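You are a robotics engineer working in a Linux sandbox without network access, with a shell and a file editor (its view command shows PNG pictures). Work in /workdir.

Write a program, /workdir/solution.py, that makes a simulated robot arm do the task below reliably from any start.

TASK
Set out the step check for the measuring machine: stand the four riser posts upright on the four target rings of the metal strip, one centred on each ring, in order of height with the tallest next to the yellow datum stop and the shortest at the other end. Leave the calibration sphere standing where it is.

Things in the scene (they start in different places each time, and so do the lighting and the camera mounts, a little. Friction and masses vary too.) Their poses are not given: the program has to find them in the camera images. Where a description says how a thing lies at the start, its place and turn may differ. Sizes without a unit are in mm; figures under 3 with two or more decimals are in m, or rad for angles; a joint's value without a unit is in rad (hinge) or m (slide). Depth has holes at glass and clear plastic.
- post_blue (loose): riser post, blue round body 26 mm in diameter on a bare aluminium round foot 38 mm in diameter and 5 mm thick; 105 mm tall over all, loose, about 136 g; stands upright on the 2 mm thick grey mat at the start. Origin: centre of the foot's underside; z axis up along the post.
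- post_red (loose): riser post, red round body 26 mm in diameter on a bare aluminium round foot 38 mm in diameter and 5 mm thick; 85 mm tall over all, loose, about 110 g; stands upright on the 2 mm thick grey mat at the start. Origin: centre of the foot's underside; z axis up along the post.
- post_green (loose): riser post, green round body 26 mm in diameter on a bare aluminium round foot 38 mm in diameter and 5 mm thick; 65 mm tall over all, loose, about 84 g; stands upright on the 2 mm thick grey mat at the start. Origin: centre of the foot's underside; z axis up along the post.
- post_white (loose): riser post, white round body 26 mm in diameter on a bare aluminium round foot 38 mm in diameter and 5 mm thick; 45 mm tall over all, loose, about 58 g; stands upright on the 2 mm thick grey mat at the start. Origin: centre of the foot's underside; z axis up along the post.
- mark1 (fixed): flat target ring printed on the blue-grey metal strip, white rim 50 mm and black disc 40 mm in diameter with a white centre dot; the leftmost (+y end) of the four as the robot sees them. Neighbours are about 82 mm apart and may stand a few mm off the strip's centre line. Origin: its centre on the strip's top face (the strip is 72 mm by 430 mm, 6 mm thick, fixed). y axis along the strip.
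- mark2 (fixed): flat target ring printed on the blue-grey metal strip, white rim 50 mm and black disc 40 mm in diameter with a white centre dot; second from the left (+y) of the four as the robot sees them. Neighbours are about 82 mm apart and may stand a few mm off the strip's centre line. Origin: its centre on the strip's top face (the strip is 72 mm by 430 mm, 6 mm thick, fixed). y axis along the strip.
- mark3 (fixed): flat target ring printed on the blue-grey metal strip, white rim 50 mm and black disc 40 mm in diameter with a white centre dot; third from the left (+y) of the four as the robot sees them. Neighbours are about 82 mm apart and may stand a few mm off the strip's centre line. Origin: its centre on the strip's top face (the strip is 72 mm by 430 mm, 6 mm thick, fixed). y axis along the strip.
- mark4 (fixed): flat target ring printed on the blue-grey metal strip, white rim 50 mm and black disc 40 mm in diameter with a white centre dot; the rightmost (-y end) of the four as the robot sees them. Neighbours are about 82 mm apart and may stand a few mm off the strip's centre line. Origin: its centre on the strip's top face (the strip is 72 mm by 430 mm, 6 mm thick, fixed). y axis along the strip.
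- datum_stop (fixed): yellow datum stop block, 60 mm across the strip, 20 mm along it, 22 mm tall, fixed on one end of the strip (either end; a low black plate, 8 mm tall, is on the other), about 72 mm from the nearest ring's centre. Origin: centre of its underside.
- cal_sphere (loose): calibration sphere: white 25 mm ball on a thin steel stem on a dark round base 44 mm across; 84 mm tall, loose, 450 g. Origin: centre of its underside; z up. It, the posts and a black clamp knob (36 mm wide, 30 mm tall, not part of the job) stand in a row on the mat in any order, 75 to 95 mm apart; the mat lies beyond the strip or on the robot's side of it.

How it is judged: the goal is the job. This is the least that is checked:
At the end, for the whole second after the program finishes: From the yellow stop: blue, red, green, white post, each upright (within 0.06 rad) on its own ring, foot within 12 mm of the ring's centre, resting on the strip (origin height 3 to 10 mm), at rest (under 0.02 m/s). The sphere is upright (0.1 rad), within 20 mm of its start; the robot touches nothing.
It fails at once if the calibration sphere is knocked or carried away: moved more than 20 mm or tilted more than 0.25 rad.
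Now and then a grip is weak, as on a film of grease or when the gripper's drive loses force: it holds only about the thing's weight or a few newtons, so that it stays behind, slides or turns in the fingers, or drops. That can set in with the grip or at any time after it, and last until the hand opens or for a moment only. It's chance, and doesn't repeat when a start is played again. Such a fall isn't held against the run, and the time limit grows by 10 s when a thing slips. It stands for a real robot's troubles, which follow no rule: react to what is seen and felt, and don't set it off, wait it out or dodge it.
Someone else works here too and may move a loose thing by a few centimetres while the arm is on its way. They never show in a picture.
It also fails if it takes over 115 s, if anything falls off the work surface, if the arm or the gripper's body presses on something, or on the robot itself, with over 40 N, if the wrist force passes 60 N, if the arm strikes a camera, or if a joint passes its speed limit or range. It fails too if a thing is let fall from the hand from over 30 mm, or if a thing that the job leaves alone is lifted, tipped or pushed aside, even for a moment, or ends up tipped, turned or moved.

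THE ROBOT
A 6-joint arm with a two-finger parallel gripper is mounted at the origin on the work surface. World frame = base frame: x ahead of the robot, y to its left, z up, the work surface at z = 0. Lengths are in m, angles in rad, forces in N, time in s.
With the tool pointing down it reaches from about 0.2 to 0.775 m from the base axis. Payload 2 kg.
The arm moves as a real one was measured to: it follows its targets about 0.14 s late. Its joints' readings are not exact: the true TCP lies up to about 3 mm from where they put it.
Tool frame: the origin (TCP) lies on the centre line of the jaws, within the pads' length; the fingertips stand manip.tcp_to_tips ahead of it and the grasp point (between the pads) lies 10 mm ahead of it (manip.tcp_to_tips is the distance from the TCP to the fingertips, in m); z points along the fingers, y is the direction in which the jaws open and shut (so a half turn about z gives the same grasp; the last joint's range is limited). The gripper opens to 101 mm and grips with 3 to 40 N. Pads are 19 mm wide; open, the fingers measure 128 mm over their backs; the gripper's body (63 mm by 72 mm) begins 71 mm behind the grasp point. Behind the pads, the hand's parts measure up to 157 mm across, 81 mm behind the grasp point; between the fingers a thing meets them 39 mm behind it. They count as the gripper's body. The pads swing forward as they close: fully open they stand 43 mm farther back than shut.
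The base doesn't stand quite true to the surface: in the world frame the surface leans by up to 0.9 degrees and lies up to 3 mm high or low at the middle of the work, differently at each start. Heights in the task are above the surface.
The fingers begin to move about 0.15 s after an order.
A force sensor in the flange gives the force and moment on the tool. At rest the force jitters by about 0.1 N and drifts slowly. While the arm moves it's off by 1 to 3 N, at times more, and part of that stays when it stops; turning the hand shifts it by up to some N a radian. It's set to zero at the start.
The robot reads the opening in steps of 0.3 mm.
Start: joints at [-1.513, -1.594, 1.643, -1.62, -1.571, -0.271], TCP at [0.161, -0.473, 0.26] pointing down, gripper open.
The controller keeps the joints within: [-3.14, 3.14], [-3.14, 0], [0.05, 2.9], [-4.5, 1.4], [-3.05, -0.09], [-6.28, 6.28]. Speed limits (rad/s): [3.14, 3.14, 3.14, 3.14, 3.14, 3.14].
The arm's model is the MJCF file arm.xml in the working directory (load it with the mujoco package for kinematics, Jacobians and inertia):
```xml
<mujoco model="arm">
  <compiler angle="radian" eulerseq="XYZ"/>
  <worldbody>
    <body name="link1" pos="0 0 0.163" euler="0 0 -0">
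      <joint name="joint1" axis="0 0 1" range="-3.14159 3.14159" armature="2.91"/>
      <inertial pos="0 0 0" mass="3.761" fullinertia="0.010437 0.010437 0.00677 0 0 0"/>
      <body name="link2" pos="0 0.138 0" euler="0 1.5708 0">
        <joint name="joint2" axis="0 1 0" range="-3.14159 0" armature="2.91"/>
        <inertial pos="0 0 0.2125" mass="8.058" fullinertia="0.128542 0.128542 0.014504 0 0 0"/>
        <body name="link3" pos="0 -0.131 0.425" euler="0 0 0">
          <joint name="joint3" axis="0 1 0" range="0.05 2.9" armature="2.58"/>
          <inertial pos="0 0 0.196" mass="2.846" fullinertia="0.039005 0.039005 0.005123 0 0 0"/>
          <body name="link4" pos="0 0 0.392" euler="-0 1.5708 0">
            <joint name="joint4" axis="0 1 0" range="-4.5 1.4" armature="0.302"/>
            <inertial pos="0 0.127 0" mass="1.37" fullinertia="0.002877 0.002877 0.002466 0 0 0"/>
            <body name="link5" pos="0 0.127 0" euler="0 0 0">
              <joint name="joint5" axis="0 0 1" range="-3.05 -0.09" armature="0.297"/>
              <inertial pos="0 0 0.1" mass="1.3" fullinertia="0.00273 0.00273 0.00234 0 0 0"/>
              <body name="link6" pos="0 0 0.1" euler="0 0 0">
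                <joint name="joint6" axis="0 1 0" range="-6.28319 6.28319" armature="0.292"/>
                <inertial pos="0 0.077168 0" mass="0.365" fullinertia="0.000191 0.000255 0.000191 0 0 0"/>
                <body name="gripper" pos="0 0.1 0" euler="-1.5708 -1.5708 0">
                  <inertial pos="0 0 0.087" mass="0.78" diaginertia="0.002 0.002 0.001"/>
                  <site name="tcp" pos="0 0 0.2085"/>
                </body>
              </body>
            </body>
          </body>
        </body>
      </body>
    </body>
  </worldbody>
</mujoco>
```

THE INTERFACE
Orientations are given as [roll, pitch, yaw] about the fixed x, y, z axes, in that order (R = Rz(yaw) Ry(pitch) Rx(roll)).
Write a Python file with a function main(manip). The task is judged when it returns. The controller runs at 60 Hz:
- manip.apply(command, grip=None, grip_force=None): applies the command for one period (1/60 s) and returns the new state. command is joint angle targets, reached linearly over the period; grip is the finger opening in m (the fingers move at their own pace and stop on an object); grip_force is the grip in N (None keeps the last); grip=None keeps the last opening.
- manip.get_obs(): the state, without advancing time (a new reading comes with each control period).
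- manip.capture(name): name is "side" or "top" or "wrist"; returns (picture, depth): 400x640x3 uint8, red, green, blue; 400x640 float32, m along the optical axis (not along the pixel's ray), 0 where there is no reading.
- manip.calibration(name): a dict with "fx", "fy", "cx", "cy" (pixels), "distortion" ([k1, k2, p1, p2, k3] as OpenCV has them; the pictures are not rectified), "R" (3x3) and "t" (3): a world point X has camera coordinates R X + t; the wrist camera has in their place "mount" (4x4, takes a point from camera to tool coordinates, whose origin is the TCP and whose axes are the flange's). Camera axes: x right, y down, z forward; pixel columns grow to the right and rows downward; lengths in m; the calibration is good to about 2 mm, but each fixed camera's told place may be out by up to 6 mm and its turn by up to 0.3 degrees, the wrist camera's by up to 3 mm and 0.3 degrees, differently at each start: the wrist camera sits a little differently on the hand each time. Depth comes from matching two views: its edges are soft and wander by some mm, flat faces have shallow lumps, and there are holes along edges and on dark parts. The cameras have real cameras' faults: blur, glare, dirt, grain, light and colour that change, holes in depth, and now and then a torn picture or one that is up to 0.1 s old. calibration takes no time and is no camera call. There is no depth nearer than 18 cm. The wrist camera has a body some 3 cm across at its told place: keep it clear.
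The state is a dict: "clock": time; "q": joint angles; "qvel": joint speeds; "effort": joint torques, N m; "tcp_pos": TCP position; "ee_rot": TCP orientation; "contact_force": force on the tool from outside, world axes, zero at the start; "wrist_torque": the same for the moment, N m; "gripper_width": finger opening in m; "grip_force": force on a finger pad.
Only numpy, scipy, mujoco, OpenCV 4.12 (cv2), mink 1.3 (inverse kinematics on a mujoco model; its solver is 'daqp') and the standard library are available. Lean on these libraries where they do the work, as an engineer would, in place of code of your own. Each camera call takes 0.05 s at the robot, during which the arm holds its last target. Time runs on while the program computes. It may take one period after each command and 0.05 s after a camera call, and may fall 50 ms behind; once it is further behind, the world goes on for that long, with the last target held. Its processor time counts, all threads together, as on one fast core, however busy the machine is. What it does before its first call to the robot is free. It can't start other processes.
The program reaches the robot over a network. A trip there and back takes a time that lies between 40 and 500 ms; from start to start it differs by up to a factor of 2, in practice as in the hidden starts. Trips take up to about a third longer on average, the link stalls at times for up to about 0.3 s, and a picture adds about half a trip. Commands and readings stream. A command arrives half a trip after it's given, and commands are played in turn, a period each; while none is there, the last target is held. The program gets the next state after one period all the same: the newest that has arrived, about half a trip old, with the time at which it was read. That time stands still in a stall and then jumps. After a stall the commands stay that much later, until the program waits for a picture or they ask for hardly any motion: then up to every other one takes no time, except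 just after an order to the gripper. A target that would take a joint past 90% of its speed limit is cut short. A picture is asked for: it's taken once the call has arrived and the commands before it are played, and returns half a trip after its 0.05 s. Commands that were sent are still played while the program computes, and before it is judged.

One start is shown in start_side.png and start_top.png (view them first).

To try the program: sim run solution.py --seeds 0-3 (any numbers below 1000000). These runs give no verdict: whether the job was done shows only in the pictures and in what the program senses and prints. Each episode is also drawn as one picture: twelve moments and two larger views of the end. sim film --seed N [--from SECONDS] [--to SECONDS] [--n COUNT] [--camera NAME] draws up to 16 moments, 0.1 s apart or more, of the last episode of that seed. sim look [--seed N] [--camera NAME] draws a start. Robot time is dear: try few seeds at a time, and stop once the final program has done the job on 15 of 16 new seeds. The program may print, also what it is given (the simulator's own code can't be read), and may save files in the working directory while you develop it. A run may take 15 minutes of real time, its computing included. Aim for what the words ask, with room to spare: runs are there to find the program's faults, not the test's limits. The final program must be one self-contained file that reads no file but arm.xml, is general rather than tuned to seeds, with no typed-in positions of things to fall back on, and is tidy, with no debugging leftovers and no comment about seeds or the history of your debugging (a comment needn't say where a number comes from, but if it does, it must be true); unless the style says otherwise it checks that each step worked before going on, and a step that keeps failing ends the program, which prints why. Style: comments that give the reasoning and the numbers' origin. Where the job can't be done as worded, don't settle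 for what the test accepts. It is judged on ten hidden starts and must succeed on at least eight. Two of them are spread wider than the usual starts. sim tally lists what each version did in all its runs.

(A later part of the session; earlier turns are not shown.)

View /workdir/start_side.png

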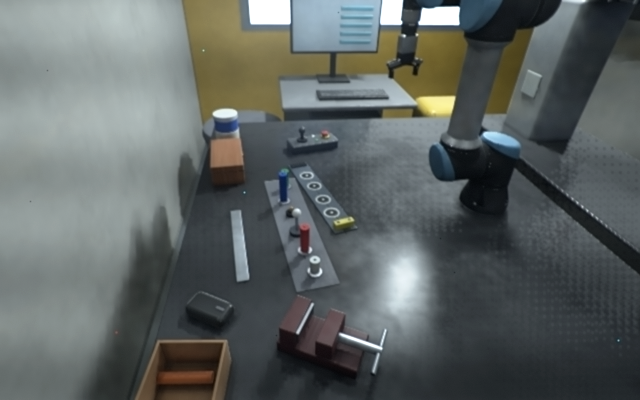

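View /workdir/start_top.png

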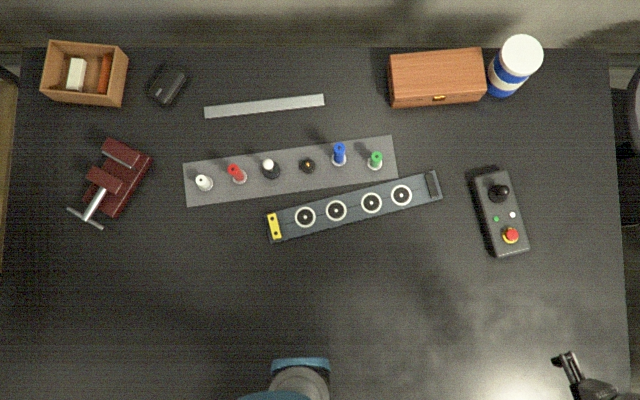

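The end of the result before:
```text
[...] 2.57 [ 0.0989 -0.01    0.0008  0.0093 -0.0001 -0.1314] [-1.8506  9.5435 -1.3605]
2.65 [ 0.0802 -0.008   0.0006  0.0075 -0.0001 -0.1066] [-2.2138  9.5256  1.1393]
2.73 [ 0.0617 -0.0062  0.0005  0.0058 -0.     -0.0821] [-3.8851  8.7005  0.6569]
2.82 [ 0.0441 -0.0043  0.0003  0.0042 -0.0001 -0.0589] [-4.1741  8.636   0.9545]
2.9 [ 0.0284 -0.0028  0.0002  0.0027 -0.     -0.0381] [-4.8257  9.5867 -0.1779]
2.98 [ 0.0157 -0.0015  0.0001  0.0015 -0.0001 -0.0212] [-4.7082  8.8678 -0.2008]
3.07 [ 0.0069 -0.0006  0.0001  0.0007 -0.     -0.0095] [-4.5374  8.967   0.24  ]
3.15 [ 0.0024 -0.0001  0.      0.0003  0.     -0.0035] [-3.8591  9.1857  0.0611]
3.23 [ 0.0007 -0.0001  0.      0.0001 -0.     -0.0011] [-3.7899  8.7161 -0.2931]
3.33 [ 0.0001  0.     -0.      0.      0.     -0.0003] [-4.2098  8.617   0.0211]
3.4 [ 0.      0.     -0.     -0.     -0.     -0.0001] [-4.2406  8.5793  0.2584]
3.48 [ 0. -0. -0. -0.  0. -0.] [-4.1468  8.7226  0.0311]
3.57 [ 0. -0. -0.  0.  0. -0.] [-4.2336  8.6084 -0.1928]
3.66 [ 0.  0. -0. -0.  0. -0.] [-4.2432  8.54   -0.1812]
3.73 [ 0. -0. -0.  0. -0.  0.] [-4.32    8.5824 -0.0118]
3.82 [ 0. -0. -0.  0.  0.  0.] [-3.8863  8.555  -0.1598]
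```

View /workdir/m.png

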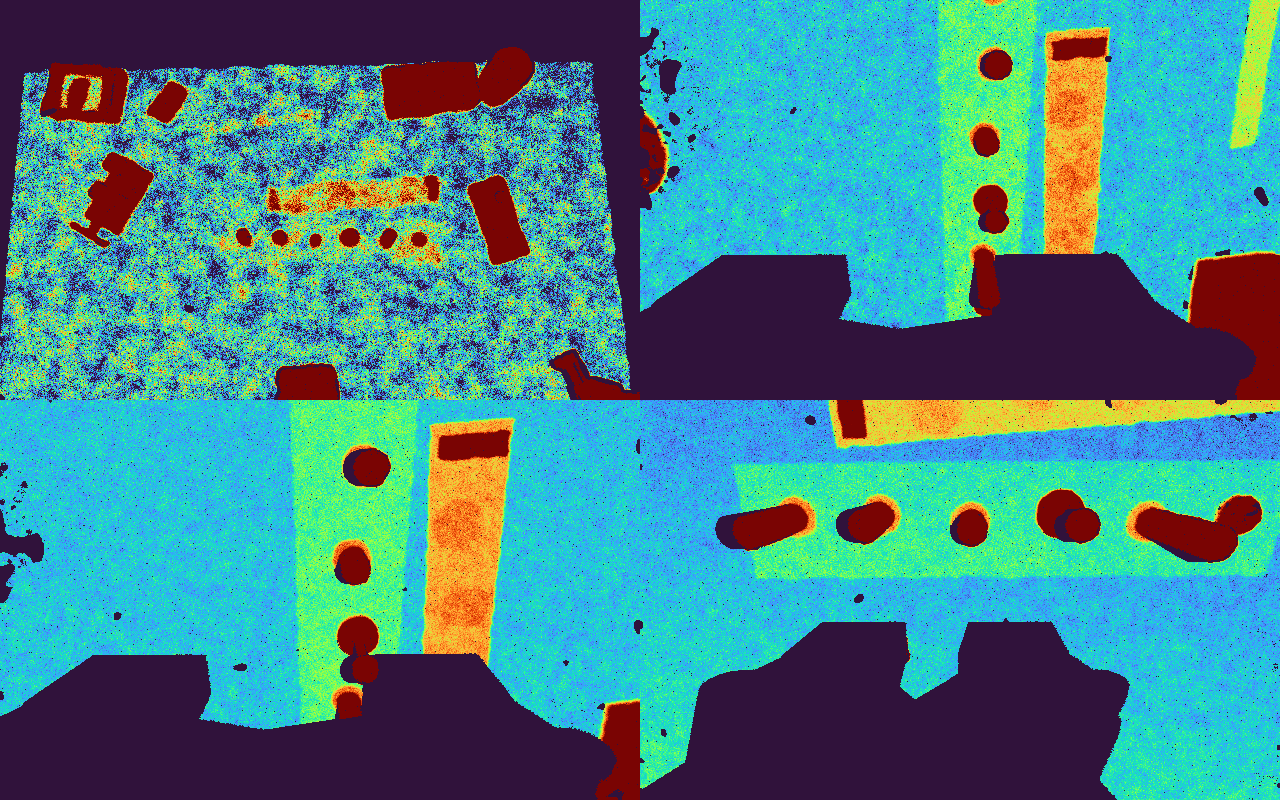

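```bash
cd /workdir; cat > solution.py <<'EOF'
"""Stand four riser posts on the rings of the step-check strip, tallest at the yellow stop.

1. The top camera gives the rough layout: surface, rings, stop, posts and whatever else stands about.
2. Two wrist pictures half a turn apart correct the wrist camera's mount and fix rings and surface.
3. Each post is looked at again just before it is gripped from above, carried round the other things
   instead of over them, set down until the strip is felt, and looked at once more.
4. A post that slipped is gripped anew, and one that fell over is stood up first.

Lengths are in m.  Positions are in the table frame (the base frame, levelled so that the surface is
z = 0) unless a name says "tool" or "base".
"""
from collections import Counter
from dataclasses import dataclass

import cv2
import mink
import mujoco
import numpy as np
from scipy import ndimage, optimize, sparse
from scipy.sparse.csgraph import dijkstra
from scipy.spatial import cKDTree
from scipy.spatial.transform import Rotation, Slerp

# ---- From the task sheet ----
LENGTH = {"blue": 0.105, "red": 0.085, "green": 0.065, "white": 0.045}  # in order from the stop
BODY_R, FOOT_R, FOOT_H = 0.013, 0.019, 0.005
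STRIP_H, STRIP_HALF_WIDTH, STRIP_HALF_LENGTH = 0.006, 0.036, 0.215
RING_R, DISC_R, RING_PITCH = 0.025, 0.020, 0.082
STOP_OFFSET, STOP_H = 0.072, 0.022
RATE = 60
TIME_LIMIT = 115.0
TIPS = 0.025  # manip.tcp_to_tips: how far the shut fingertips stand ahead of the TCP

# ---- Choices ----
GRIP_FORCE = 15.0     # over ten times the heaviest post's weight, yet a post pressed on the strip
                      # slides in the pads well before the wrist's 60 N
OPEN = 0.060          # 17 mm of air on each side of a post
RELEASE = 0.048       # enough to let go while staying narrow between the neighbours
GRIP_DEPTH = 0.002    # TCP below the post's top: about 24 mm of pad lies on the post
CARRY_HEIGHT = 0.035  # foot above the surface: a post that slides out is clear of the fingers
                      # before it lands, even on the strip, so it isn't dragged over
CARRY_SPEED = 0.18    # by energy balance the tallest post topples if it lands at over about 0.3 m/s
FREE_SPEED, NEAR_SPEED, TOUCH_SPEED = 0.45, 0.12, 0.02
JOINT_SPEED = 2.2     # 70 % of the joints' limit
TRAVEL_HEIGHT = 0.155  # TCP; the fingertips pass about 30 mm over the blue post
SURVEY_HEIGHT = 0.25  # TCP; from here the wrist camera takes in the whole strip
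SETTLE = 0.3          # the arm's lag (0.14 s) plus the age of a stale picture (0.1 s), and a margin
MIN_GAP = 0.005       # least air between the hand and anything else
CENTRED = 0.004       # a post further off than this is set again ...
ACCEPTABLE = 0.008    # ... unless time or tries run short; the job allows 12 mm
MAX_TRIES = 6
AREA = np.array([[0.15, -0.55], [0.85, 0.55]])  # the part of the surface that is watched
REACH = (0.25, 0.75)  # a little inside the 0.2 to 0.775 m of the task sheet
UP = np.array([0.0, 0.0, 1.0])


class Retry(Exception):
    """A step didn't work; the post is looked for again and the step repeated."""


class GiveUp(Exception):
    """The job can't be finished."""


def norm(v):
    return np.linalg.norm(v, axis=-1)


def unit(v):
    return v / np.linalg.norm(v)


def pose(rotation, position):
    out = np.eye(4)
    out[:3, :3], out[:3, 3] = rotation, position
    return out


def apply(transform, points):
    return points @ transform[:3, :3].T + transform[:3, 3]


def pointing_down(xy, z, yaw):
    return pose(Rotation.from_euler("xyz", [np.pi, 0, yaw]).as_matrix(), [xy[0], xy[1], z])


def at_height(tool, z):
    return pose(tool[:3, :3], [tool[0, 3], tool[1, 3], z])


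def yaw_of(tool):
    return np.arctan2(tool[1, 0], tool[0, 0])


def half_turns_off(angle):
    """The angle less whole half turns, which don't change a grasp."""
    return (angle + np.pi / 2) % np.pi - np.pi / 2


def turn_onto(a, b):
    """The smallest rotation that takes direction a to direction b."""
    return Rotation.align_vectors([b], [a])[0].as_matrix()


# ============================== Shapes ==============================

@dataclass
class Post:
    name: str
    foot: np.ndarray  # centre of the underside
    axis: np.ndarray  # unit vector from the foot to the top

    @property
    def length(self):
        return LENGTH[self.name]

    @property
    def top(self):
        return self.foot + self.length * self.axis

    @property
    def upright(self):
        return self.axis[2] > 0.9

    def moved(self, transform):
        return Post(self.name, apply(transform, self.foot), transform[:3, :3] @ self.axis)

    def distance(self, points):
        """Signed distance from the surface of body and foot."""
        along = (points - self.foot) @ self.axis
        radial = norm(points - self.foot - along[..., None] * self.axis)

        def cylinder(radius, height):
            a, b = radial - radius, np.abs(along - height / 2) - height / 2
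            return np.hypot(np.maximum(a, 0), np.maximum(b, 0)) + np.minimum(np.maximum(a, b), 0)
        return np.minimum(cylinder(BODY_R, self.length), cylinder(FOOT_R, FOOT_H))

    def outline(self):
        """Points on the surface, for clearance checks."""
        angles = np.arange(12) * np.pi / 6
        circle = np.c_[np.cos(angles), np.sin(angles), 0 * angles] @ turn_onto(UP, self.axis).T
        hoops = [(FOOT_R, FOOT_H)] + [(BODY_R, s) for s in np.arange(self.length, FOOT_H, -0.01)]
        return np.vstack([self.foot + s * self.axis + r * circle for r, s in hoops])


def tips_ahead(width):
    """Fingertips ahead of the TCP.  The pads' swing was read off wrist pictures at these openings."""
    return TIPS - np.interp(width, [0, 0.026, 0.050, 0.070, 0.101], [0, 0.0025, 0.0085, 0.016, 0.043])


def hand_boxes(width):
    """The hand as boxes (low corner, high corner) in the tool frame."""
    tips, half = tips_ahead(width), width / 2
    return np.array([
        # Fingers: 19 mm wide, (128 - 101) / 2 mm thick.
        [[-0.010, -half - 0.014, -0.061], [0.010, half + 0.014, tips]],
        # Knuckles: (157 - 101) / 2 mm outside the pads; their start is estimated from the pictures.
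        [[-0.017, -half - 0.029, -0.090], [0.017, half + 0.029, tips - 0.035]],
        # Body: 72 mm at its widest, from 61 mm behind the TCP back to the flange.
        [[-0.038, -0.038, -0.210], [0.038, 0.038, -0.061]],
        # Camera at its told place (84 mm out, 149 mm back), with room for a bracket.
        [[0.0, -0.030, -0.190], [0.105, 0.025, -0.128]]])


def hand_gap(tool, width, points):
    """Least distance from the hand to any of the points."""
    local = apply(np.linalg.inv(tool), points)[:, None]
    boxes = hand_boxes(width)
    return norm(np.maximum(np.maximum(boxes[:, 0] - local, local - boxes[:, 1]), 0)).min(initial=1.0)


# ============================== Arm ==============================

class Arm:
    """Kinematics and streamed motion.  Moves are planned whole, as feedback comes too late to steer by."""

    def __init__(self, manip):
        self.manip = manip
        model = mujoco.MjModel.from_xml_path("arm.xml")
        self.config = mink.Configuration(model)
        self.task = mink.FrameTask("tcp", "site", position_cost=1.0, orientation_cost=0.3)
        self.limits = [mink.ConfigurationLimit(model)]
        self.table_from_base = np.eye(4)
        self.state = manip.get_obs()
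        self.q = np.array(self.state["q"])  # the last target sent

    def base_pose(self, q):
        self.config.update(q)
        return self.config.get_transform_frame_to_world("tcp", "site").as_matrix()

    @property
    def tool(self):
        return self.table_from_base @ self.base_pose(self.q)

    def solve(self, tool, q):
        """Joint angles near q that give the pose, or None."""
        self.config.update(q)
        self.task.set_target(mink.SE3.from_matrix(np.linalg.inv(self.table_from_base) @ tool))
        for _ in range(20):
            if norm(self.task.compute_error(self.config)) < 5e-5:
                return self.config.q
            step = mink.solve_ik(self.config, [self.task], 1.0, "daqp", damping=1e-6, limits=self.limits)
            self.config.integrate_inplace(step * min(1.0, 0.5 / max(np.abs(step).max(), 1e-9)), 1.0)
        return None

    def plan(self, legs, ramp):
        """Joint targets, one per period, along straight legs given as (pose, speed)."""
        qs, times, start = [self.q], [0.0], self.tool
        for end, speed in legs:
            turn = Rotation.from_matrix([start[:3, :3], end[:3, :3]])
            shift = end[:3, 3] - start[:3, 3]
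            # Knots 20 mm or 0.15 rad apart keep the joint-space chords within about 0.3 mm of the line.
            count = 1 + int(max(norm(shift) / 0.02, (turn[0].inv() * turn[1]).magnitude() / 0.15))
            parts = np.arange(1, count + 1) / count
            for part, rotation in zip(parts, Slerp([0, 1], turn)(parts).as_matrix()):
                q = self.solve(pose(rotation, start[:3, 3] + part * shift), qs[-1])
                if q is None:
                    raise Retry(f"{end[:3, 3].round(3)} is out of reach")
                times.append(times[-1] + max(norm(shift) / count / speed,
                                             np.abs(q - qs[-1]).max() / JOINT_SPEED, 1e-6))
                qs.append(q)
            start = end
        # Smoothing the constant-speed path with a bell gives soft starts, stops and corners.
        bell = np.hanning(int(ramp * RATE) + 2)[1:-1]
        ticks = np.arange(1 - len(bell), times[-1] * RATE + len(bell)) / RATE
        return np.column_stack([np.convolve(np.interp(ticks, times, joint), bell / bell.sum(), "valid")
                                for joint in np.transpose(qs)])

    def send(self, q, **grip):
        self.q = q
        self.state = self.manip.apply(q, **grip)

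    def move(self, *legs, ramp=0.4, alarm=None):
        """Follow the legs.  If alarm() turns true on the way, brake along the path and return False."""
        targets = self.plan(legs, ramp)
        for i, q in enumerate(targets):
            self.send(q)
            if alarm and alarm():
                for ahead in i + np.cumsum(np.linspace(1, 0, 12)):
                    self.send(np.array([np.interp(ahead, np.arange(len(targets)), j) for j in targets.T]))
                return False
        return True

    def hold(self, seconds):
        for _ in range(round(seconds * RATE)):
            self.send(self.q)

    def settle(self):
        """Wait until the readings show the arm at rest on its target, however late they come."""
        for _ in range(3 * RATE):
            self.send(self.q)
            if np.abs(self.state["q"] - self.q).max() < 3e-4:
                return

    def order_fingers(self, width):
        self.send(self.q, grip=width, grip_force=GRIP_FORCE)

    def wait_for(self, condition, timeout=2.5):
        for _ in range(int(timeout * RATE)):
            if condition():
                return True
            self.send(self.q)
        return False

    @property
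    def width(self):
        return self.state["gripper_width"]

    def upward_force(self):
        """Mean of a few fresh readings; only differences count, as the sensor's zero wanders."""
        readings = []
        for _ in range(5):
            self.send(self.q)
            readings.append(self.state["contact_force"][2])
        return np.mean(readings)


# ============================== Seeing ==============================

class Camera:
    def __init__(self, manip, name):
        told = manip.calibration(name)
        self.name = name
        self.matrix = np.array([[told["fx"], 0, told["cx"]], [0, told["fy"], told["cy"]], [0, 0, 1]])
        self.distortion = np.array(told["distortion"], float)
        # Camera to tool for the wrist camera, camera to base for a fixed one.
        self.mount = np.array(told["mount"]) if "mount" in told else np.linalg.inv(pose(told["R"], told["t"]))
        self.rays = self.rays_through(np.dstack(np.meshgrid(np.arange(640.0), np.arange(400.0))))
        self.rays = self.rays.astype(np.float32)

    def rays_through(self, pixels):
        flat = cv2.undistortPoints(pixels.reshape(-1, 1, 2), self.matrix, self.distortion)[:, 0]
        return np.c_[flat, np.ones(len(flat))].reshape(*pixels.shape[:-1], 3)


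class View:
    """One picture with its depth, as points in the table frame."""

    def __init__(self, camera, rgb, depth, carrier_in_base):
        self.camera, self.carrier = camera, carrier_in_base
        self.rgb = cv2.GaussianBlur(rgb, (0, 0), 0.7).astype(np.float32)
        self.depth = cv2.medianBlur(depth, 3)  # fills single-pixel holes
        self.valid = self.depth > 0
        self.coarse = camera.name != "wrist"   # about 2.4 mm a pixel and 2.3 mm of depth noise
        self.pose = self.points = self.height = None

    def place(self, table_from_base):
        self.pose = table_from_base @ self.carrier @ self.camera.mount
        self.points = cv2.transform(self.camera.rays * self.depth[..., None], self.pose[:3])
        self.height = np.where(self.valid, self.points[..., 2], -1.0)
        return self

    def project(self, points):
        """Pixel, depth and whether it's in the picture, for each point."""
        local = apply(np.linalg.inv(self.pose), points)
        pixels = cv2.projectPoints(local, np.zeros(3), np.zeros(3), self.camera.matrix,
                                   self.camera.distortion)[0][:, 0]
        # Far off the axis the distortion polynomial folds back into the picture.
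        inside = (norm(local[:, :2]) < 1.15 * local[:, 2]) & np.all((pixels >= 0) & (pixels <= [639, 399]), 1)
        return pixels, local[:, 2], inside

    def plan_view(self, corner, size, step, z):
        """The picture redrawn on the level z: pixel (column, row) shows corner + step * (column, row)."""
        to_table = np.array([[step, 0, corner[0]], [0, step, corner[1]], [0, 0, z], [0, 0, 1]])
        to_camera = (np.linalg.inv(self.pose) @ to_table)[:3]
        maps = cv2.initUndistortRectifyMap(self.camera.matrix, self.camera.distortion, np.linalg.inv(to_camera),
                                           np.eye(3), tuple(int(n) for n in size), cv2.CV_32FC1)
        return cv2.remap(self.rgb, *maps, cv2.INTER_LINEAR)

    def patch(self, centre, half, step):
        count = 2 * round(half / step) + 1
        return self.plan_view(centre[:2] - count // 2 * step, (count, count), step, centre[2])

    def surface(self):
        """Normal and one point of the work surface: the lowest large plane in the picture."""
        whole = cv2.erode(self.valid.astype(np.uint8), np.ones((9, 9), np.uint8))[::6, ::6] > 0
        points = cv2.blur(self.points, (9, 9))[::6, ::6][whole].astype(float)
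        points = points[in_area(points) & (np.abs(points[:, 2]) < 0.025)]
        if len(points) < 300:
            raise Retry("too little of the surface is in the picture")
        middle = points.mean(0)
        terms = np.c_[points[:, :2] - middle[:2], np.ones(len(points))]
        keep = np.ones(len(points), bool)
        # The band closes from above, which sheds the strip and then the 2 mm mat.
        for band in [0.008, 0.004, 0.003, 0.002] + [0.002 if self.coarse else 0.0006] * 8:
            plane = np.linalg.lstsq(terms[keep], points[keep, 2], rcond=None)[0]
            above = points[:, 2] - terms @ plane
            keep = (above < band) & (above > -max(2 * band, 0.003))
        return unit(np.r_[-plane[:2], 1]), np.r_[middle[:2], plane[2]]

    def colour_masks(self):
        """Pixels of each post's colour.  The surface is grey, so its colour is the light's."""
        ground = self.rgb[::8, ::8][np.abs(self.height[::8, ::8]) < 0.005]
        light = np.median(ground, 0) + 5 if len(ground) > 50 else np.ones(3, np.float32)
        r, g, b = cv2.split((self.rgb + 5) * np.clip(light.mean() / light, 0.85, 1.18))
        darkest, brightest = np.minimum(np.minimum(r, g), b), np.maximum(np.maximum(r, g), b)
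        return {"blue": (b > 1.35 * r) & (b > 1.12 * g),
                "red": (r > 1.3 * g) & (r > 1.3 * b),
                "green": (g > 1.2 * r) & (g > 1.1 * b),
                "white": (darkest > 0.72 * brightest) & (darkest > 105)}

    def blobs(self, mask, least_area):
        """The points of each connected patch of the mask, with the area each one covers."""
        count, labels, stats, _ = cv2.connectedComponentsWithStats(mask.astype(np.uint8))
        for i in range(1, count):
            left, top, width, height, pixels = stats[i]
            if pixels < 12:
                continue
            box = np.s_[top:top + height, left:left + width]
            inside = labels[box] == i
            areas = (self.depth[box][inside] / self.camera.matrix[0, 0]) ** 2
            if areas.sum() > least_area:
                yield self.points[box][inside].astype(float), areas


def in_area(points):
    return np.all((points[..., :2] > AREA[0]) & (points[..., :2] < AREA[1]), -1)


def match(picture, profile, radius, step):
    """Correlation of a plan view with a round pattern, whose brightness is profile(distance from centre)."""
    span = np.arange(-round(radius / step), round(radius / step) + 1) * step
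    pattern = cv2.GaussianBlur(profile(np.hypot(*np.meshgrid(span, span))).astype(np.float32), (0, 0), 1.0)
    grey = cv2.copyMakeBorder(picture.mean(2), *[len(span) // 2] * 4, cv2.BORDER_REPLICATE)
    return cv2.matchTemplate(grey, pattern, cv2.TM_CCOEFF_NORMED)


def ring_profile(r):
    """Bright rim and centre dot, black disc, dull strip around."""
    return np.select([r < 0.004, r < DISC_R, r < RING_R], [1.0, 0.1, 1.0], 0.4)


def hole_profile(r):
    """The wrist pictures show a dark hole, about 8 mm across, in the middle of each post's top."""
    return r > 0.004


def centre_on(view, guess, profile, radius, search, least_score):
    """Where the pattern lies within `search` of the guess, on the guess's level, or None."""
    step = 0.0005
    score = match(view.patch(guess, radius + search, step), profile, radius, step)
    edge = round(radius / step)
    score = score[edge:-edge, edge:-edge]
    row, column = np.unravel_index(score.argmax(), score.shape)
    if score[row, column] < least_score:
        return None
    return guess + step * np.array([column - len(score) // 2, row - len(score) // 2, 0])


def find_rings(view):
    """The four ring centres in a top picture, beginning at the yellow stop."""
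    step = 0.002
    picture = view.plan_view(AREA[0], (AREA[1] - AREA[0]) / step, step, STRIP_H)
    score = match(picture, ring_profile, RING_R + 0.002, step)
    rows, columns = np.nonzero((score == ndimage.maximum_filter(score, 21)) & (score > 0.4))
    strongest = np.argsort(-score[rows, columns])[:12]
    spots = AREA[0] + step * np.c_[columns, rows][strongest]
    strength = score[rows, columns][strongest]
    best, rings = 0.0, None
    for first in spots:
        for last in spots[np.abs(norm(spots - first) - 3 * RING_PITCH) < 0.03]:
            misses, four = cKDTree(spots).query(np.linspace(first, last, 4))
            if misses.max() < 0.025 and strength[four].sum() > best:
                best, rings = strength[four].sum(), np.c_[spots[four], np.full(4, STRIP_H)]
    if rings is None:
        raise Retry("no row of four rings in the top picture")

    def yellowness(end, other):
        centre = end + STOP_OFFSET * unit(end - other) + STOP_H * UP
        r, g, b = np.moveaxis(view.patch(centre, 0.016, step), 2, 0)
        return np.percentile(np.minimum(r, g) - b, 80)
    lead = yellowness(rings[0], rings[3]) - yellowness(rings[3], rings[0])
    if abs(lead) < 25:
        raise Retry("can't tell which end has the yellow stop")
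    return rings if lead > 0 else rings[::-1]


def find_standing(view, name, colour):
    """Every place where a lone disc of the post's colour and size lies at the height of its top."""
    disc = np.pi * BODY_R ** 2
    level = np.abs(view.height - LENGTH[name] - STRIP_H / 2) < 0.012
    for points, areas in view.blobs(colour & level, 0.3 * disc):
        z = np.median(points[points[:, 2] > np.percentile(points[:, 2], 80) - 0.003, 2])
        lid = points[:, 2] > z - (0.008 if view.coarse else 0.003)
        top = np.r_[points[lid, :2].mean(0), z]
        if not (in_area(top) and 0.3 * disc < areas[lid].sum() < 2.0 * disc
                and np.percentile(norm(points[lid] - top), 90) < BODY_R + 0.005):
            continue
        # A push button of the same colour has its box around it; a post has only air.
        around = view.points[::2, ::2][view.valid[::2, ::2]]
        around = around[np.abs(around[:, 0] - top[0]) < 0.035]
        around = around[np.abs(norm(around[:, :2] - top[:2]) - 0.029) < 0.006]
        if len(around) == 0 or np.mean(around[:, 2] > 0.025) > 0.5:
            continue
        if not view.coarse:
            # Depth edges wander by some mm; the hole's outline in the picture doesn't.
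            top = centre_on(view, top, hole_profile, 0.008, 0.006, 0.7)
        if top is not None:
            yield Post(name, top - LENGTH[name] * UP, UP)


def find_lying(view, name, colour):
    """Every place where the post's shape, fallen over, fits the depth points around a patch of its colour."""
    length = LENGTH[name]
    side = 2 * BODY_R * (length - FOOT_H)
    raised = view.points[view.height > 0.012].astype(float)
    for points, areas in view.blobs(colour & (view.height > 0.012), 0.4 * side):
        middle = np.r_[points[:, :2].mean(0), np.median(points[:, 2]) - 0.8 * BODY_R]
        if not in_area(middle) or areas.sum() > 2.2 * side or middle[2] > 0.04:
            continue
        # The foot isn't coloured, so take in all that touches the patch.
        near = raised[norm(raised - middle) < length / 2 + 0.03]
        near = near[cKDTree(points).query(near, distance_upper_bound=0.013)[0] < 0.013]
        near = near[::1 + len(near) // 500]

        def model(p):
            axis = np.array([np.cos(p[3]) * np.cos(p[4]), np.sin(p[3]) * np.cos(p[4]), np.sin(p[4])])
            return Post(name, p[:3] - length / 2 * axis, axis)
        # Resting on the rims of foot and top, it slopes down towards the top.
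        slope = -np.arctan((FOOT_R - BODY_R) / (length - FOOT_H))
        guesses = [np.r_[middle, heading, slope] for heading in np.arange(24) * np.pi / 12]
        guesses.sort(key=lambda p: np.abs(model(p).distance(near)).mean())
        starts = [guesses[0] + [0, 0, 0, turn, 0] for turn in np.arange(4) * np.pi / 2]
        fit = min((optimize.least_squares(lambda p: model(p).distance(near), p, loss="soft_l1", f_scale=0.001,
                                          x_scale=[1, 1, 1, 30, 30], max_nfev=20) for p in starts),
                  key=lambda result: result.cost)
        post = model(fit.x)
        if np.median(np.abs(fit.fun)) < (0.003 if view.coarse else 0.0015) and abs(post.axis[2]) < 0.5:
            yield post


class Scene:
    """What is known: the rings, the posts, and a cloud of points on everything else."""

    def __init__(self, rings):
        self.rings = dict(zip(LENGTH, rings))
        self.posts = {}
        self.cloud = np.zeros((0, 3))

    def update(self, view, wanted=()):
        """Take in a picture; returns the posts seen.  The wanted ones are looked for lying down too."""
        masks, seen = view.colour_masks(), {}
        for name in LENGTH:
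            found = list(find_standing(view, name, masks[name]))
            if not found and name in wanted:
                found = list(find_lying(view, name, masks[name]))
            if found:
                expected = self.posts[name].foot if name in self.posts else self.rings[name]
                seen[name] = min(found, key=lambda post: norm(post.foot - expected))
        self.posts.update(seen)

        # Forget the points that this picture sees through: what stood there has been moved.
        if len(self.cloud):
            pixels, depth, inside = view.project(self.cloud)
            columns, rows = np.round(pixels[inside]).astype(int).T
            gone = np.zeros(len(self.cloud), bool)
            gone[inside] = cv2.erode(view.depth, np.ones((3, 3)))[rows, columns] > depth[inside] + 0.01
            self.cloud = self.cloud[~gone]
        # Soft depth edges leave points in mid-air, and nearer than 0.2 m are only the fingertips.
        steep = cv2.morphologyEx(view.depth, cv2.MORPH_GRADIENT, np.ones((3, 3))) > (0.02 if view.coarse else 0.006)
        fresh = view.points[(view.height > 0.016) & (view.height < 0.25) & (view.depth > 0.2) & ~steep]
        cloud = np.vstack([fresh[in_area(fresh)], self.cloud])
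        voxels = np.floor(cloud / 0.004).astype(np.int64) @ [1, 1000, 1000000]
        cloud = cloud[np.unique(voxels, return_index=True)[1]]
        for post in self.posts.values():
            cloud = cloud[post.distance(cloud) > 0.012]
        self.cloud = cloud
        return seen

    def obstacles(self, but, near=None, within=0.2):
        """Points on everything but the named post; optionally only those near a place, and filled in
        down to the surface, since the cameras see mostly the tops of things."""
        points = np.vstack([self.cloud] + [post.outline() for post in self.posts.values() if post.name != but])
        if near is None:
            return points
        points = points[norm(points[:, :2] - near[:2]) < within]
        points = np.vstack([points - drop * UP for drop in np.arange(0, 0.12, 0.02)])
        return points[points[:, 2] > 0]

    def off_ring(self, name):
        """How far the post's foot is from its ring's centre; infinite unless it stands at strip height."""
        post, ring = self.posts[name], self.rings[name]
        standing = post.upright and abs(post.foot[2] - ring[2]) < 0.004
        return norm(post.foot[:2] - ring[:2]) if standing else np.inf

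    def ring_is_free(self, name):
        ring = self.rings[name]
        return not np.any(norm(self.obstacles(name)[:, :2] - ring[:2]) < FOOT_R + 0.012)

    def strip_frame(self):
        """Middle of the strip and the direction along it."""
        rings = np.array(list(self.rings.values()))
        return rings.mean(0), unit(rings[3] - rings[0])

    def free_spots(self, name):
        """Places to stand a post for the time being, off the strip and roomy; the nearest first."""
        spots = np.mgrid[0.3:0.66:0.03, -0.36:0.37:0.03].reshape(2, -1).T
        middle, along = self.strip_frame()
        off_strip = np.abs((spots - middle[:2]) @ [-along[1], along[0]]) > STRIP_HALF_WIDTH + 0.05
        roomy = cKDTree(self.obstacles(name)[:, :2]).query(spots)[0] > 0.075
        spots = spots[off_strip & roomy & (np.abs(norm(spots) - 0.52) < 0.14)]
        spots = spots[np.argsort(norm(spots - self.posts[name].foot[:2]))]
        return np.c_[spots, np.full(len(spots), 0.001)]  # halfway between bare surface and mat


# ============================== Planning ==============================

def choose_yaws(scene, post, goal, current):
    """Hand turns for gripping and for letting go that keep the fingers away from the neighbours."""
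    yaws = current + np.radians(np.arange(-90, 91, 15))
    gaps = []
    for foot, width in ((post.foot, OPEN), (goal, RELEASE)):
        points = scene.obstacles(post.name, foot)
        z = foot[2] + post.length - GRIP_DEPTH
        gaps.append(np.array([hand_gap(pointing_down(foot, z, yaw), width, points) for yaw in yaws]))
    # Air counts up to 25 mm; beyond that, less turning is better, above all with the post in hand.
    turn = half_turns_off(yaws[None] - yaws[:, None])
    score = (np.minimum(gaps[0], 0.025)[:, None] + np.minimum(gaps[1], 0.025)[None]
             - 0.008 * np.abs(turn) - 0.003 * np.abs(yaws - current)[:, None])
    i, j = np.unravel_index(score.argmax(), score.shape)
    if min(gaps[0][i], gaps[1][j]) < MIN_GAP:
        raise Retry("no room for the fingers")
    return yaws[i], yaws[i] + turn[i, j]


def grid_route(cost, start, goal):
    """The cheapest chain of cells between two cells, or None; cells of infinite cost are closed."""
    index = np.arange(cost.size).reshape(cost.shape)
    pairs = [(index[:, :-1], index[:, 1:], 1), (index[:-1], index[1:], 1),
             (index[:-1, :-1], index[1:, 1:], 2 ** 0.5), (index[:-1, 1:], index[1:, :-1], 2 ** 0.5)]
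    a, b = (np.concatenate([pair[k].ravel() for pair in pairs]) for k in (0, 1))
    weight = np.concatenate([np.full(p.size, w) for p, _, w in pairs]) * (cost.flat[a] + cost.flat[b]) / 2
    passable = np.isfinite(weight)
    graph = sparse.csr_matrix((weight[passable], (a[passable], b[passable])), shape=(cost.size, cost.size))
    total, previous = dijkstra(graph, directed=False, indices=index[start], return_predecessors=True)
    chain = [index[goal]]
    if np.isinf(total[chain[0]]):
        return None
    while chain[-1] != index[start]:
        chain.append(previous[chain[-1]])
    return np.transpose(np.unravel_index(chain[::-1], cost.shape))


def carry_route(scene, post, goal, yaws):
    """Tool poses that take a held post to above the goal, at the lowest level that has a way through."""
    cell, reach = 0.005, 24
    shape = tuple(np.round((AREA[1] - AREA[0]) / cell).astype(int) + 1)

    def cells(points):
        return tuple(np.round((points[..., :2] - AREA[0]) / cell).astype(int).T)
    points = scene.obstacles(post.name)
    points = points[in_area(points)]
    heights = np.zeros(shape, np.float32)
    np.maximum.at(heights, cells(points), points[:, 2])
    radius = norm(AREA[0] + cell * np.moveaxis(np.indices(shape), 0, -1))

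    # Each part is (its underside above the foot, the offsets at which an obstacle would meet it).
    offsets = cell * (np.moveaxis(np.indices((2 * reach + 1,) * 2), 0, -1) - reach)
    tcp_above_foot = post.length - GRIP_DEPTH
    parts = [(0.0, norm(offsets) <= FOOT_R + cell / 2)]
    turned = np.array([offsets @ pointing_down([0, 0], 0, yaw)[:2, :2] for yaw in np.linspace(*yaws, 5)])
    for low, high in hand_boxes(2 * BODY_R):
        covered = np.all((turned > low[:2] - cell / 2) & (turned < high[:2] + cell / 2), -1).any(0)
        parts.append((tcp_above_foot - high[2], covered))
    least_level = np.max([cv2.dilate(heights, footprint.astype(np.uint8)) - underside
                          for underside, footprint in parts], 0)

    for level in CARRY_HEIGHT + np.array([0, 0.025, 0.05, 0.075, 0.1]):
        gap = cell * ndimage.distance_transform_edt(least_level < level - 0.012)
        # Under 10 mm of air is closed; up to 35 mm costs extra, which keeps to the middle of lanes.
        cost = 1 + 8 * np.clip(1 - gap / 0.035, 0, 1) ** 2 + 20.0 * ((radius < REACH[0]) | (radius > REACH[1]))
        chain = grid_route(np.where(gap < 0.01, np.inf, cost), cells(post.foot), cells(goal))
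        if chain is not None:
            line = ndimage.gaussian_filter1d(AREA[0] + cell * chain, 1.5, axis=0, mode="nearest")
            line = np.vstack([post.foot[:2], line[3:-3:3], goal[:2]])
            return [pointing_down(xy, level + tcp_above_foot, yaw)
                    for xy, yaw in zip(line, np.linspace(*yaws, len(line)))]
    raise Retry("no way through to the goal")


# ============================== The job ==============================

class Job:
    def __init__(self, manip):
        self.manip = manip
        self.arm = Arm(manip)
        self.top, self.wrist = Camera(manip, "top"), Camera(manip, "wrist")
        self.home = self.arm.tool  # here the arm is out of the top camera's way
        self.scene = None
        self.tries = Counter()

    def say(self, text):
        print(f"{self.arm.state['clock']:5.1f} s  {text}")

    def look(self, camera):
        self.arm.hold(SETTLE)
        rgb, depth = self.manip.capture(camera.name)
        self.arm.state = self.manip.get_obs()
        carrier = self.arm.base_pose(self.arm.q) if camera is self.wrist else np.eye(4)
        return View(camera, rgb, depth, carrier).place(self.arm.table_from_base)

    def repeat(self, step):
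        """Run a step of the survey again if it fails, as it can on a torn picture."""
        for _ in range(4):
            try:
                return step()
            except Retry as why:
                reason = why
                self.say(f"again: {why}")
        raise GiveUp(reason)

    def travel(self, end):
        """Take the empty hand up, across above everything on the way, and down to the pose."""
        start = self.arm.tool
        line = np.linspace(start[:2, 3], end[:2, 3], 30)
        points = self.scene.obstacles(None)
        beneath = points[cKDTree(line).query(points[:, :2], distance_upper_bound=0.08)[0] < 0.08, 2]
        level = max(TRAVEL_HEIGHT, beneath.max(initial=0) + 0.04)
        self.arm.move((at_height(start, max(level, start[2, 3])), FREE_SPEED / 2),
                      (at_height(end, max(level, end[2, 3])), FREE_SPEED), (end, FREE_SPEED / 2))

    def nearest_yaw(self, yaw):
        """Of the turns that give the same grasp, the nearest that doesn't wind the last joint up."""
        now = yaw_of(self.arm.tool)
        turn = half_turns_off(yaw - now)
        if abs(self.arm.q[5] - turn) > 4.0:
            turn += np.pi * np.sign(self.arm.q[5])
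        return now + turn

    def overview(self, xy):
        """The wrist camera's pose for taking in the strip, with the picture's long side along it."""
        _, along = self.scene.strip_frame()
        return pointing_down(xy, SURVEY_HEIGHT, self.nearest_yaw(np.arctan2(along[1], along[0]) + np.pi / 2))

    # ---- Survey ----

    def level_on(self, normal, point):
        """Shift and tilt the table frame so that this plane becomes z = 0."""
        rotation = turn_onto(normal, UP)
        change = pose(rotation, np.r_[point[:2], 0] - rotation @ point)
        self.arm.table_from_base = change @ self.arm.table_from_base

    def survey_from_top(self):
        view = self.look(self.top)
        self.level_on(*view.surface())
        self.scene = Scene(find_rings(view.place(self.arm.table_from_base)))
        missing = set(LENGTH) - set(self.scene.update(view))
        if missing:
            raise Retry(f"the top picture doesn't show: {', '.join(sorted(missing))}")

    def survey_from_wrist(self):
        """Half a turn of the hand reverses the mount's error, so the mean of two pictures is true,
        and half their difference is the error."""
        scene, arm = self.scene, self.arm
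        middle, along = scene.strip_frame()
        across = np.cross(UP, along)
        row = np.mean([post.foot for post in scene.posts.values()], 0)
        first = self.overview(middle + across * np.clip((row - middle) @ across / 2, -0.05, 0.05))
        self.travel(first)
        views = [self.look(self.wrist)]
        quarter = np.pi / 2 * np.sign(arm.q[5])  # the way that unwinds the last joint
        arm.move(*[(pointing_down(first[:2, 3], SURVEY_HEIGHT, yaw_of(first) + k * quarter), FREE_SPEED)
                   for k in (1, 2)])
        views.append(self.look(self.wrist))

        normals, points = zip(*[view.surface() for view in views])
        normal = unit(normals[0] + normals[1])
        if norm(normals[0] - normal) > 0.015:  # the task sheet allows 0.3 degrees
            raise Retry("the wrist pictures disagree about the surface")
        to_tool = first[:3, :3].T
        self.wrist.mount[:3, :3] = turn_onto(to_tool @ normals[0], to_tool @ normal) @ self.wrist.mount[:3, :3]
        self.level_on(normal, np.mean(points, 0))

        rough = np.array(list(scene.rings.values()))
        found = np.full((2, 4, 3), np.nan)
        for i, view in enumerate(views):
            view.place(arm.table_from_base)
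            for j, ring in enumerate(rough):
                centre = centre_on(view, ring, ring_profile, RING_R + 0.002, 0.022, 0.6)
                if centre is not None:
                    found[i, j] = centre
        errors = (found[0] - found[1]) / 2
        errors = errors[np.isfinite(errors[:, 0])]
        if len(errors) < 2 or np.isnan(found).all(0).any():
            raise Retry("the wrist pictures don't show every ring")
        error = np.median(errors, 0)
        if norm(errors - error).max() > 0.002 or norm(error) > 0.01:
            raise Retry("the wrist pictures disagree about the rings")
        self.wrist.mount[:3, 3] -= to_tool @ error
        rings = np.nanmean([found[0] - error, found[1] + error], 0)
        scene.rings = dict(zip(LENGTH, rings))

        # The rings also show how far out the top camera is.
        shift = pose(np.eye(3), (rings - rough).mean(0))
        scene.cloud = apply(shift, scene.cloud)
        scene.posts = {name: post.moved(shift) for name, post in scene.posts.items()}
        for view in views:
            scene.update(view.place(arm.table_from_base))
        self.say(f"calibrated {(error*1000).round(1)} {((errors-error)*1000).round(1).tolist()} {normals[0]-normal} {shift[:3,3]} {rings.round(4).tolist()}") #DBG

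    # ---- Handling ----

    def see(self, name):
        """The post as the wrist camera sees it from where it is, or None; a bad picture is taken again."""
        for _ in range(2):
            post = self.scene.update(self.look(self.wrist), [name]).get(name)
            if post:
                return post
        return None

    def search(self, name):
        """Find a post that isn't where it should be: from higher up, or else with the top camera."""
        self.travel(self.overview(self.scene.posts[name].foot))
        if self.see(name):
            return
        self.travel(self.home)
        if not any(name in self.scene.update(self.look(self.top), [name]) for _ in range(3)):
            raise GiveUp(f"the {name} post is nowhere to be seen")

    def holding(self):
        return abs(self.arm.width - 2 * BODY_R) < 0.004

    def grip(self):
        arm = self.arm
        arm.order_fingers(0.0)
        arm.wait_for(lambda: arm.state["grip_force"] > GRIP_FORCE / 2 or arm.width < 2 * BODY_R + 0.001)
        arm.hold(0.2)
        self.say(f"grip {arm.width:.4f} {arm.state['grip_force']:.1f}") #DBG
        if not self.holding():
            self.let_go()
            raise Retry("the fingers didn't close on the post")

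    def let_go(self):
        arm = self.arm
        arm.order_fingers(RELEASE)
        if not arm.wait_for(lambda: arm.width > RELEASE - 0.006):
            raise GiveUp("the fingers don't open")

    def rise(self):
        tool = self.arm.tool
        self.arm.move((at_height(tool, tool[2, 3] + 0.03), NEAR_SPEED),
                      (at_height(tool, max(tool[2, 3] + 0.03, TRAVEL_HEIGHT)), FREE_SPEED / 2))
        self.arm.order_fingers(OPEN)

    def set_down(self, landing, doubt):
        """Lower the post to where its foot should land, give or take `doubt`, until the ground is felt."""
        arm, z = self.arm, landing[2, 3]
        arm.move((at_height(landing, z + doubt + 0.001), NEAR_SPEED), ramp=0.3)
        arm.settle()
        free = arm.upward_force()
        # In steps, because the force is known only a round trip later.  A weak grip feels nothing,
        # so the search ends a little below the lowest place where the ground can be.
        for below in np.arange(0.003 - doubt, doubt + 0.003, 0.0015):
            arm.move((at_height(landing, z - below), TOUCH_SPEED), ramp=0.15)
            arm.settle()
            force = arm.upward_force() - free
            self.say(f"below {below:.4f} force {force:.1f} grip {arm.state['grip_force']:.1f}") #DBG
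            if force > 3.0 or not self.holding():
                break
        self.let_go()

    def approach(self, name, goal):
        """Come down over a standing post, looking again until two pictures agree on where it is."""
        post, yaw = self.scene.posts[name], yaw_of(self.arm.tool)
        yaws = choose_yaws(self.scene, post, goal, yaw)
        self.travel(pointing_down(post.foot, TRAVEL_HEIGHT, yaws[0]))
        close = False
        for _ in range(5):
            before, post = post, self.see(name)
            if post is None or not post.upright:
                raise Retry("it doesn't stand where it did")
            self.say(f"saw {name} {post.foot.round(4)} moved {(1000*(post.foot-before.foot)).round(1)}") #DBG
            yaw = yaw_of(self.arm.tool)
            yaws = choose_yaws(self.scene, post, goal, yaw)
            steady = norm(post.foot - before.foot) < 0.004 and abs(yaws[0] - yaw) < 0.3
            if close and steady:
                return post, yaws
            # From 35 mm above it the top is still beyond the depth camera's nearest 18 cm.
            hover = pointing_down(post.foot, post.top[2] + 0.035, yaws[0])
            if steady:
                self.arm.move((hover, FREE_SPEED / 2))
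            else:
                self.travel(hover)
            close = True
        raise Retry("it doesn't keep still")

    def move_post(self, name, goal):
        arm, scene = self.arm, self.scene
        post, yaws = self.approach(name, goal)
        route = carry_route(scene, post, goal, yaws)
        grasp = pointing_down(post.foot, post.top[2] - GRIP_DEPTH, yaws[0])
        arm.move((at_height(grasp, post.top[2] + 0.025), NEAR_SPEED), (grasp, NEAR_SPEED), ramp=0.3)
        self.grip()
        arm.move((route[0], NEAR_SPEED))
        self.look(self.wrist) #DBG
        self.say(f"level {route[0][2,3]-post.length+GRIP_DEPTH:.3f} n {len(route)} yaws {np.degrees(yaws).round()}") #DBG
        if not (self.holding() and arm.move(*[(tool, CARRY_SPEED) for tool in route[1:]],
                                            alarm=lambda: not self.holding())):
            scene.posts[name] = Post(name, np.r_[arm.tool[:2, 3], 0], UP)
            raise Retry("it slipped out of the fingers")
        self.look(self.wrist) #DBG
        self.set_down(pointing_down(goal, goal[2] + post.length - GRIP_DEPTH, yaws[1]), 0.002)
        scene.posts[name] = Post(name, goal, UP)
        self.rise()
        if not self.see(name):
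            raise Retry("it isn't where it was set down")

    # ---- The whole ----

    def unfinished(self):
        """Posts still to be set, the shortest first: its grip brings the hand lowest, so it should go
        while the strip is empty."""
        def good(name):
            fussy = self.tries[name] < 3 and self.arm.state["clock"] < TIME_LIMIT - 40
            return self.scene.off_ring(name) < (CENTRED if fussy else ACCEPTABLE)
        return [name for name in reversed(LENGTH) if not good(name)]

    def work_on(self, names):
        scene = self.scene
        name = next((name for name in names if scene.ring_is_free(name)), names[0])
        self.tries[name] += 1
        try:
            self.move_post(name, scene.rings[name])
            self.say(f"{name} set, {1000 * scene.off_ring(name):.1f} mm off its ring's centre")
        except Retry as why:
            self.say(f"{name}: {why}")
            if self.tries[name] >= MAX_TRIES:
                raise GiveUp(f"the {name} post failed {MAX_TRIES} times; last: {why}") from None
            self.rise()
            self.search(name)

    def inspect(self):
        """Look at all four at once, since one may have been moved after it was set."""
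        self.travel(self.overview(self.scene.strip_frame()[0]))
        unseen = set(LENGTH) - set(self.scene.update(self.look(self.wrist)))
        for name in unseen:
            if not self.see(name):
                self.search(name)

    def run(self):
        self.repeat(self.survey_from_top)
        self.repeat(self.survey_from_wrist)
        self.arm.order_fingers(OPEN)
        while self.unfinished():
            self.work_on(self.unfinished())
            if not self.unfinished():
                self.inspect()
        self.say("done; off centre: " + ", ".join(f"{name} {1000 * self.scene.off_ring(name):.1f} mm"
                                                  for name in LENGTH))


def main(manip):
    try:
        Job(manip).run()
    except (GiveUp, Retry) as why:
        print(f"Stopped, the job isn't done: {why}")
EOF
cat > dev/wrap.py <<'EOF'

# ---- recording wrapper (development only) ----
import pickle, os, traceback
class Rec:
    def __init__(s,m): s.m=m; s.log=[]; s.shots=[]; s.tcp_to_tips=m.tcp_to_tips; s.job=None
    def apply(s,q,**k):
        o=s.m.apply(q,**k); s.log.append((np.array(q),k,o)); return o
    def get_obs(s): return s.m.get_obs()
    def calibration(s,n): return s.m.calibration(n)
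    def capture(s,n):
        im,dp=s.m.capture(n); j=s.job
        s.shots.append((n,im,dp,s.m.get_obs(),j.arm.base_pose(j.arm.q),j.arm.table_from_base.copy(),j.wrist.mount.copy())); return im,dp
def main(manip):
    r=Rec(manip); j=globals().get('TestJob',Job)(r); r.job=j
    try: j.run()
    except (GiveUp,Retry) as why: print('STOPPED',why)
    except Exception: print(traceback.format_exc())
    finally:
        cal={n:manip.calibration(n) for n in('top','wrist')}
        tag='%08x'%(hash(tuple(np.round(cal['top']['t'],6)))&0xffffffff)
        pickle.dump((cal,r.log,r.shots),open(f'data/{tag}.pkl','wb')); print('saved',tag)
EOF
cat > dev/off.py <<'EOF'
import sys,pickle,time; sys.path.insert(0,'/workdir')
from solution import *
np.set_printoptions(precision=4,suppress=True,linewidth=160)
class Fake:
    def __init__(s,cal): s.cal=cal
    def calibration(s,n): return s.cal[n]
    def get_obs(s): return {'q':np.array([-1.513,-1.594,1.643,-1.62,-1.571,-.271]),'clock':0}
def load(tag):
    cal,log,shots=pickle.load(open(f'/workdir/data/{tag}.pkl','rb')); f=Fake(cal)
    return f,{n:Camera(f,n) for n in('top','wrist')},log,shots
def view(cams,s):
    c=cams[s[0]]
    if s[0]=='wrist': c.mount=s[6]
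    return View(c,s[1],s[2],s[4] if s[0]=='wrist' else np.eye(4)).place(s[5])
EOF
cat > dev/t0.py <<'EOF'
from off import *
f,cams,log,shots=load('survey_0')
j=Job(f); T=np.eye(4)
t=time.process_time(); v=View(cams['top'],shots[0][1],shots[0][2],np.eye(4)).place(T); j.level_on(*v.surface()); v.place(j.arm.table_from_base)
sc=Scene(find_rings(v)); print(sc.rings, sc.update(v), len(sc.cloud), time.process_time()-t)
for s in shots:
    if s[0]!='wrist': continue
    t=time.process_time()
    v=View(cams['wrist'],s[1],s[2],j.arm.base_pose(s[3]['q'])).place(j.arm.table_from_base)
    seen=sc.update(v); t=time.process_time()-t
    print(v.surface(),{k:p.foot for k,p in seen.items()},len(sc.cloud),round(t,3))
    print('    ',[centre_on(v,r,ring_profile,.027,.022,.6) for r in sc.rings.values()])
for n in reversed(LENGTH):
    t=time.process_time();p=sc.posts[n];y=choose_yaws(sc,p,sc.rings[n],0.);r=carry_route(sc,p,sc.rings[n],y);print(np.degrees(y),len(r),r[0][2,3]-p.length,time.process_time()-t); sc.posts[n]=Post(n,sc.rings[n],UP)
t=time.process_time();q=j.arm.plan([(pointing_down([.5,0],.25,0),.45)],.4);print(len(q),time.process_time()-t,q[-1])
EOF
PYTHONPATH=dev python3 dev/t0.py
```

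```text
Traceback (most recent call last):
  File "/workdir/dev/t0.py", line 1, in <module>
    from off import *
  File "/workdir/dev/off.py", line 2, in <module>
    from solution import *
  File "/workdir/solution.py", line 15, in <module>
    import cv2
ModuleNotFoundError: No module named 'cv2'
```

```bash
cd /workdir; python3 dev/t0.py
```

```text
{'blue': array([ 0.59 , -0.216,  0.006]), 'red': array([ 0.588, -0.136,  0.006]), 'green': array([ 0.59 , -0.052,  0.006]), 'white': array([0.574, 0.032, 0.006])} {'blue': Post(name='blue', foot=array([ 0.4709, -0.1634, -0.0007]), axis=array([0., 0., 1.])), 'red': Post(name='red', foot=array([ 0.4826,  0.1677, -0.0017]), axis=array([0., 0., 1.])), 'green': Post(name='green', foot=array([ 0.4789,  0.0837, -0.0001]), axis=array([0., 0., 1.])), 'white': Post(name='white', foot=array([0.472 , 0.0018, 0.003 ]), axis=array([0., 0., 1.]))} 6584 0.14399367799999974
(array([-0.0019,  0.0021,  1.    ]), array([ 0.3193, -0.394 ,  0.0046])) {} 7116 0.043
     [None, None, None, None]
(array([-0.    ,  0.0072,  1.    ]), array([ 0.4894, -0.0125,  0.0027])) {'blue': array([ 0.4777, -0.1779,  0.0055]), 'green': array([0.4831, 0.076 , 0.0039]), 'white': array([ 0.4759, -0.0098,  0.0046])} 8024 0.076
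     [array([ 0.602, -0.228,  0.006]), array([ 0.5975, -0.147 ,  0.006 ]), array([ 0.597, -0.063,  0.006]), array([0.578, 0.022, 0.006])]
(array([-0.0001,  0.007 ,  1.    ]), array([0.4678, 0.0019, 0.0025])) {'green': array([0.4825, 0.0761, 0.0039]), 'white': array([ 0.4757, -0.0095,  0.0045])} 8230 0.06
     [None, None, array([ 0.5975, -0.063 ,  0.006 ]), array([0.578, 0.022, 0.006])]
(array([-0.0001,  0.0071,  1.    ]), array([ 0.4836, -0.0015,  0.0025])) {'green': array([0.4826, 0.076 , 0.0039]), 'white': array([ 0.4758, -0.0095,  0.0047])} 8308 0.056
     [None, None, array([ 0.5975, -0.063 ,  0.006 ]), array([0.578 , 0.0225, 0.006 ])]
(array([-0.0002,  0.0072,  1.    ]), array([ 0.4882, -0.0052,  0.0026])) {'green': array([0.483 , 0.076 , 0.0038]), 'white': array([ 0.4759, -0.0091,  0.0047])} 8391 0.059
     [None, array([ 0.5985, -0.147 ,  0.006 ]), array([ 0.5975, -0.063 ,  0.006 ]), array([0.578 , 0.0225, 0.006 ])]
(array([-0.0001,  0.0073,  1.    ]), array([ 0.4877, -0.0084,  0.0026])) {'green': array([0.4825, 0.076 , 0.0038]), 'white': array([ 0.4755, -0.0091,  0.0047])} 8415 0.066
     [array([ 0.603 , -0.2285,  0.006 ]), array([ 0.598 , -0.1475,  0.006 ]), array([ 0.5975, -0.063 ,  0.006 ]), array([0.578 , 0.0225, 0.006 ])]
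(array([-0.0001,  0.0072,  1.    ]), array([ 0.485 , -0.0151,  0.0026])) {'green': array([0.4827, 0.0763, 0.0038]), 'white': array([ 0.4757, -0.0095,  0.0046])} 8434 0.058
     [array([ 0.6025, -0.2285,  0.006 ]), array([ 0.598 , -0.1475,  0.006 ]), array([ 0.5975, -0.063 ,  0.006 ]), array([0.578 , 0.0225, 0.006 ])]
(array([0.0001, 0.0074, 1.    ]), array([0.4852, 0.0945, 0.002 ])) {'red': array([0.4849, 0.157 , 0.0033]), 'green': array([0.4854, 0.0765, 0.0041])} 8491 0.06
     [None, None, None, array([0.581, 0.022, 0.006])]
(array([-0.0003,  0.007 ,  1.    ]), array([ 0.4892, -0.1076,  0.003 ])) {'white': array([ 0.4729, -0.0101,  0.0042])} 8865 0.046
     [array([ 0.5995, -0.227 ,  0.006 ]), array([ 0.595 , -0.1465,  0.006 ]), array([ 0.5945, -0.0625,  0.006 ]), None]
(array([0.0022, 0.004 , 1.    ]), array([ 0.4366, -0.011 ,  0.0026])) {'blue': array([ 0.4773, -0.1729,  0.0048]), 'red': array([0.4813, 0.1613, 0.0035]), 'green': array([0.4824, 0.0803, 0.0042]), 'white': array([ 0.4754, -0.0048,  0.0045])} 8948 0.09
     [None, None, None, None]
(array([-0.001 ,  0.0017,  1.    ]), array([0.4787, 0.0084, 0.0023])) {'white': array([ 0.4798, -0.0057,  0.0043])} 8938 0.048
     [None, None, array([ 0.601 , -0.0575,  0.006 ]), array([0.582 , 0.0275, 0.006 ])]
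[-45. -45.] 7 0.033 0.04364163100000029
[-45. -45.] 11 0.033 0.037930615999999695
[0. 0.] 21 0.033 0.03895213699999989
[0. 0.] 8 0.033000000000000015 0.04465180000000002
102 0.020612799000000237 [-0.272  -1.5733  1.6503 -1.6332 -1.5702 -0.272 ]
```

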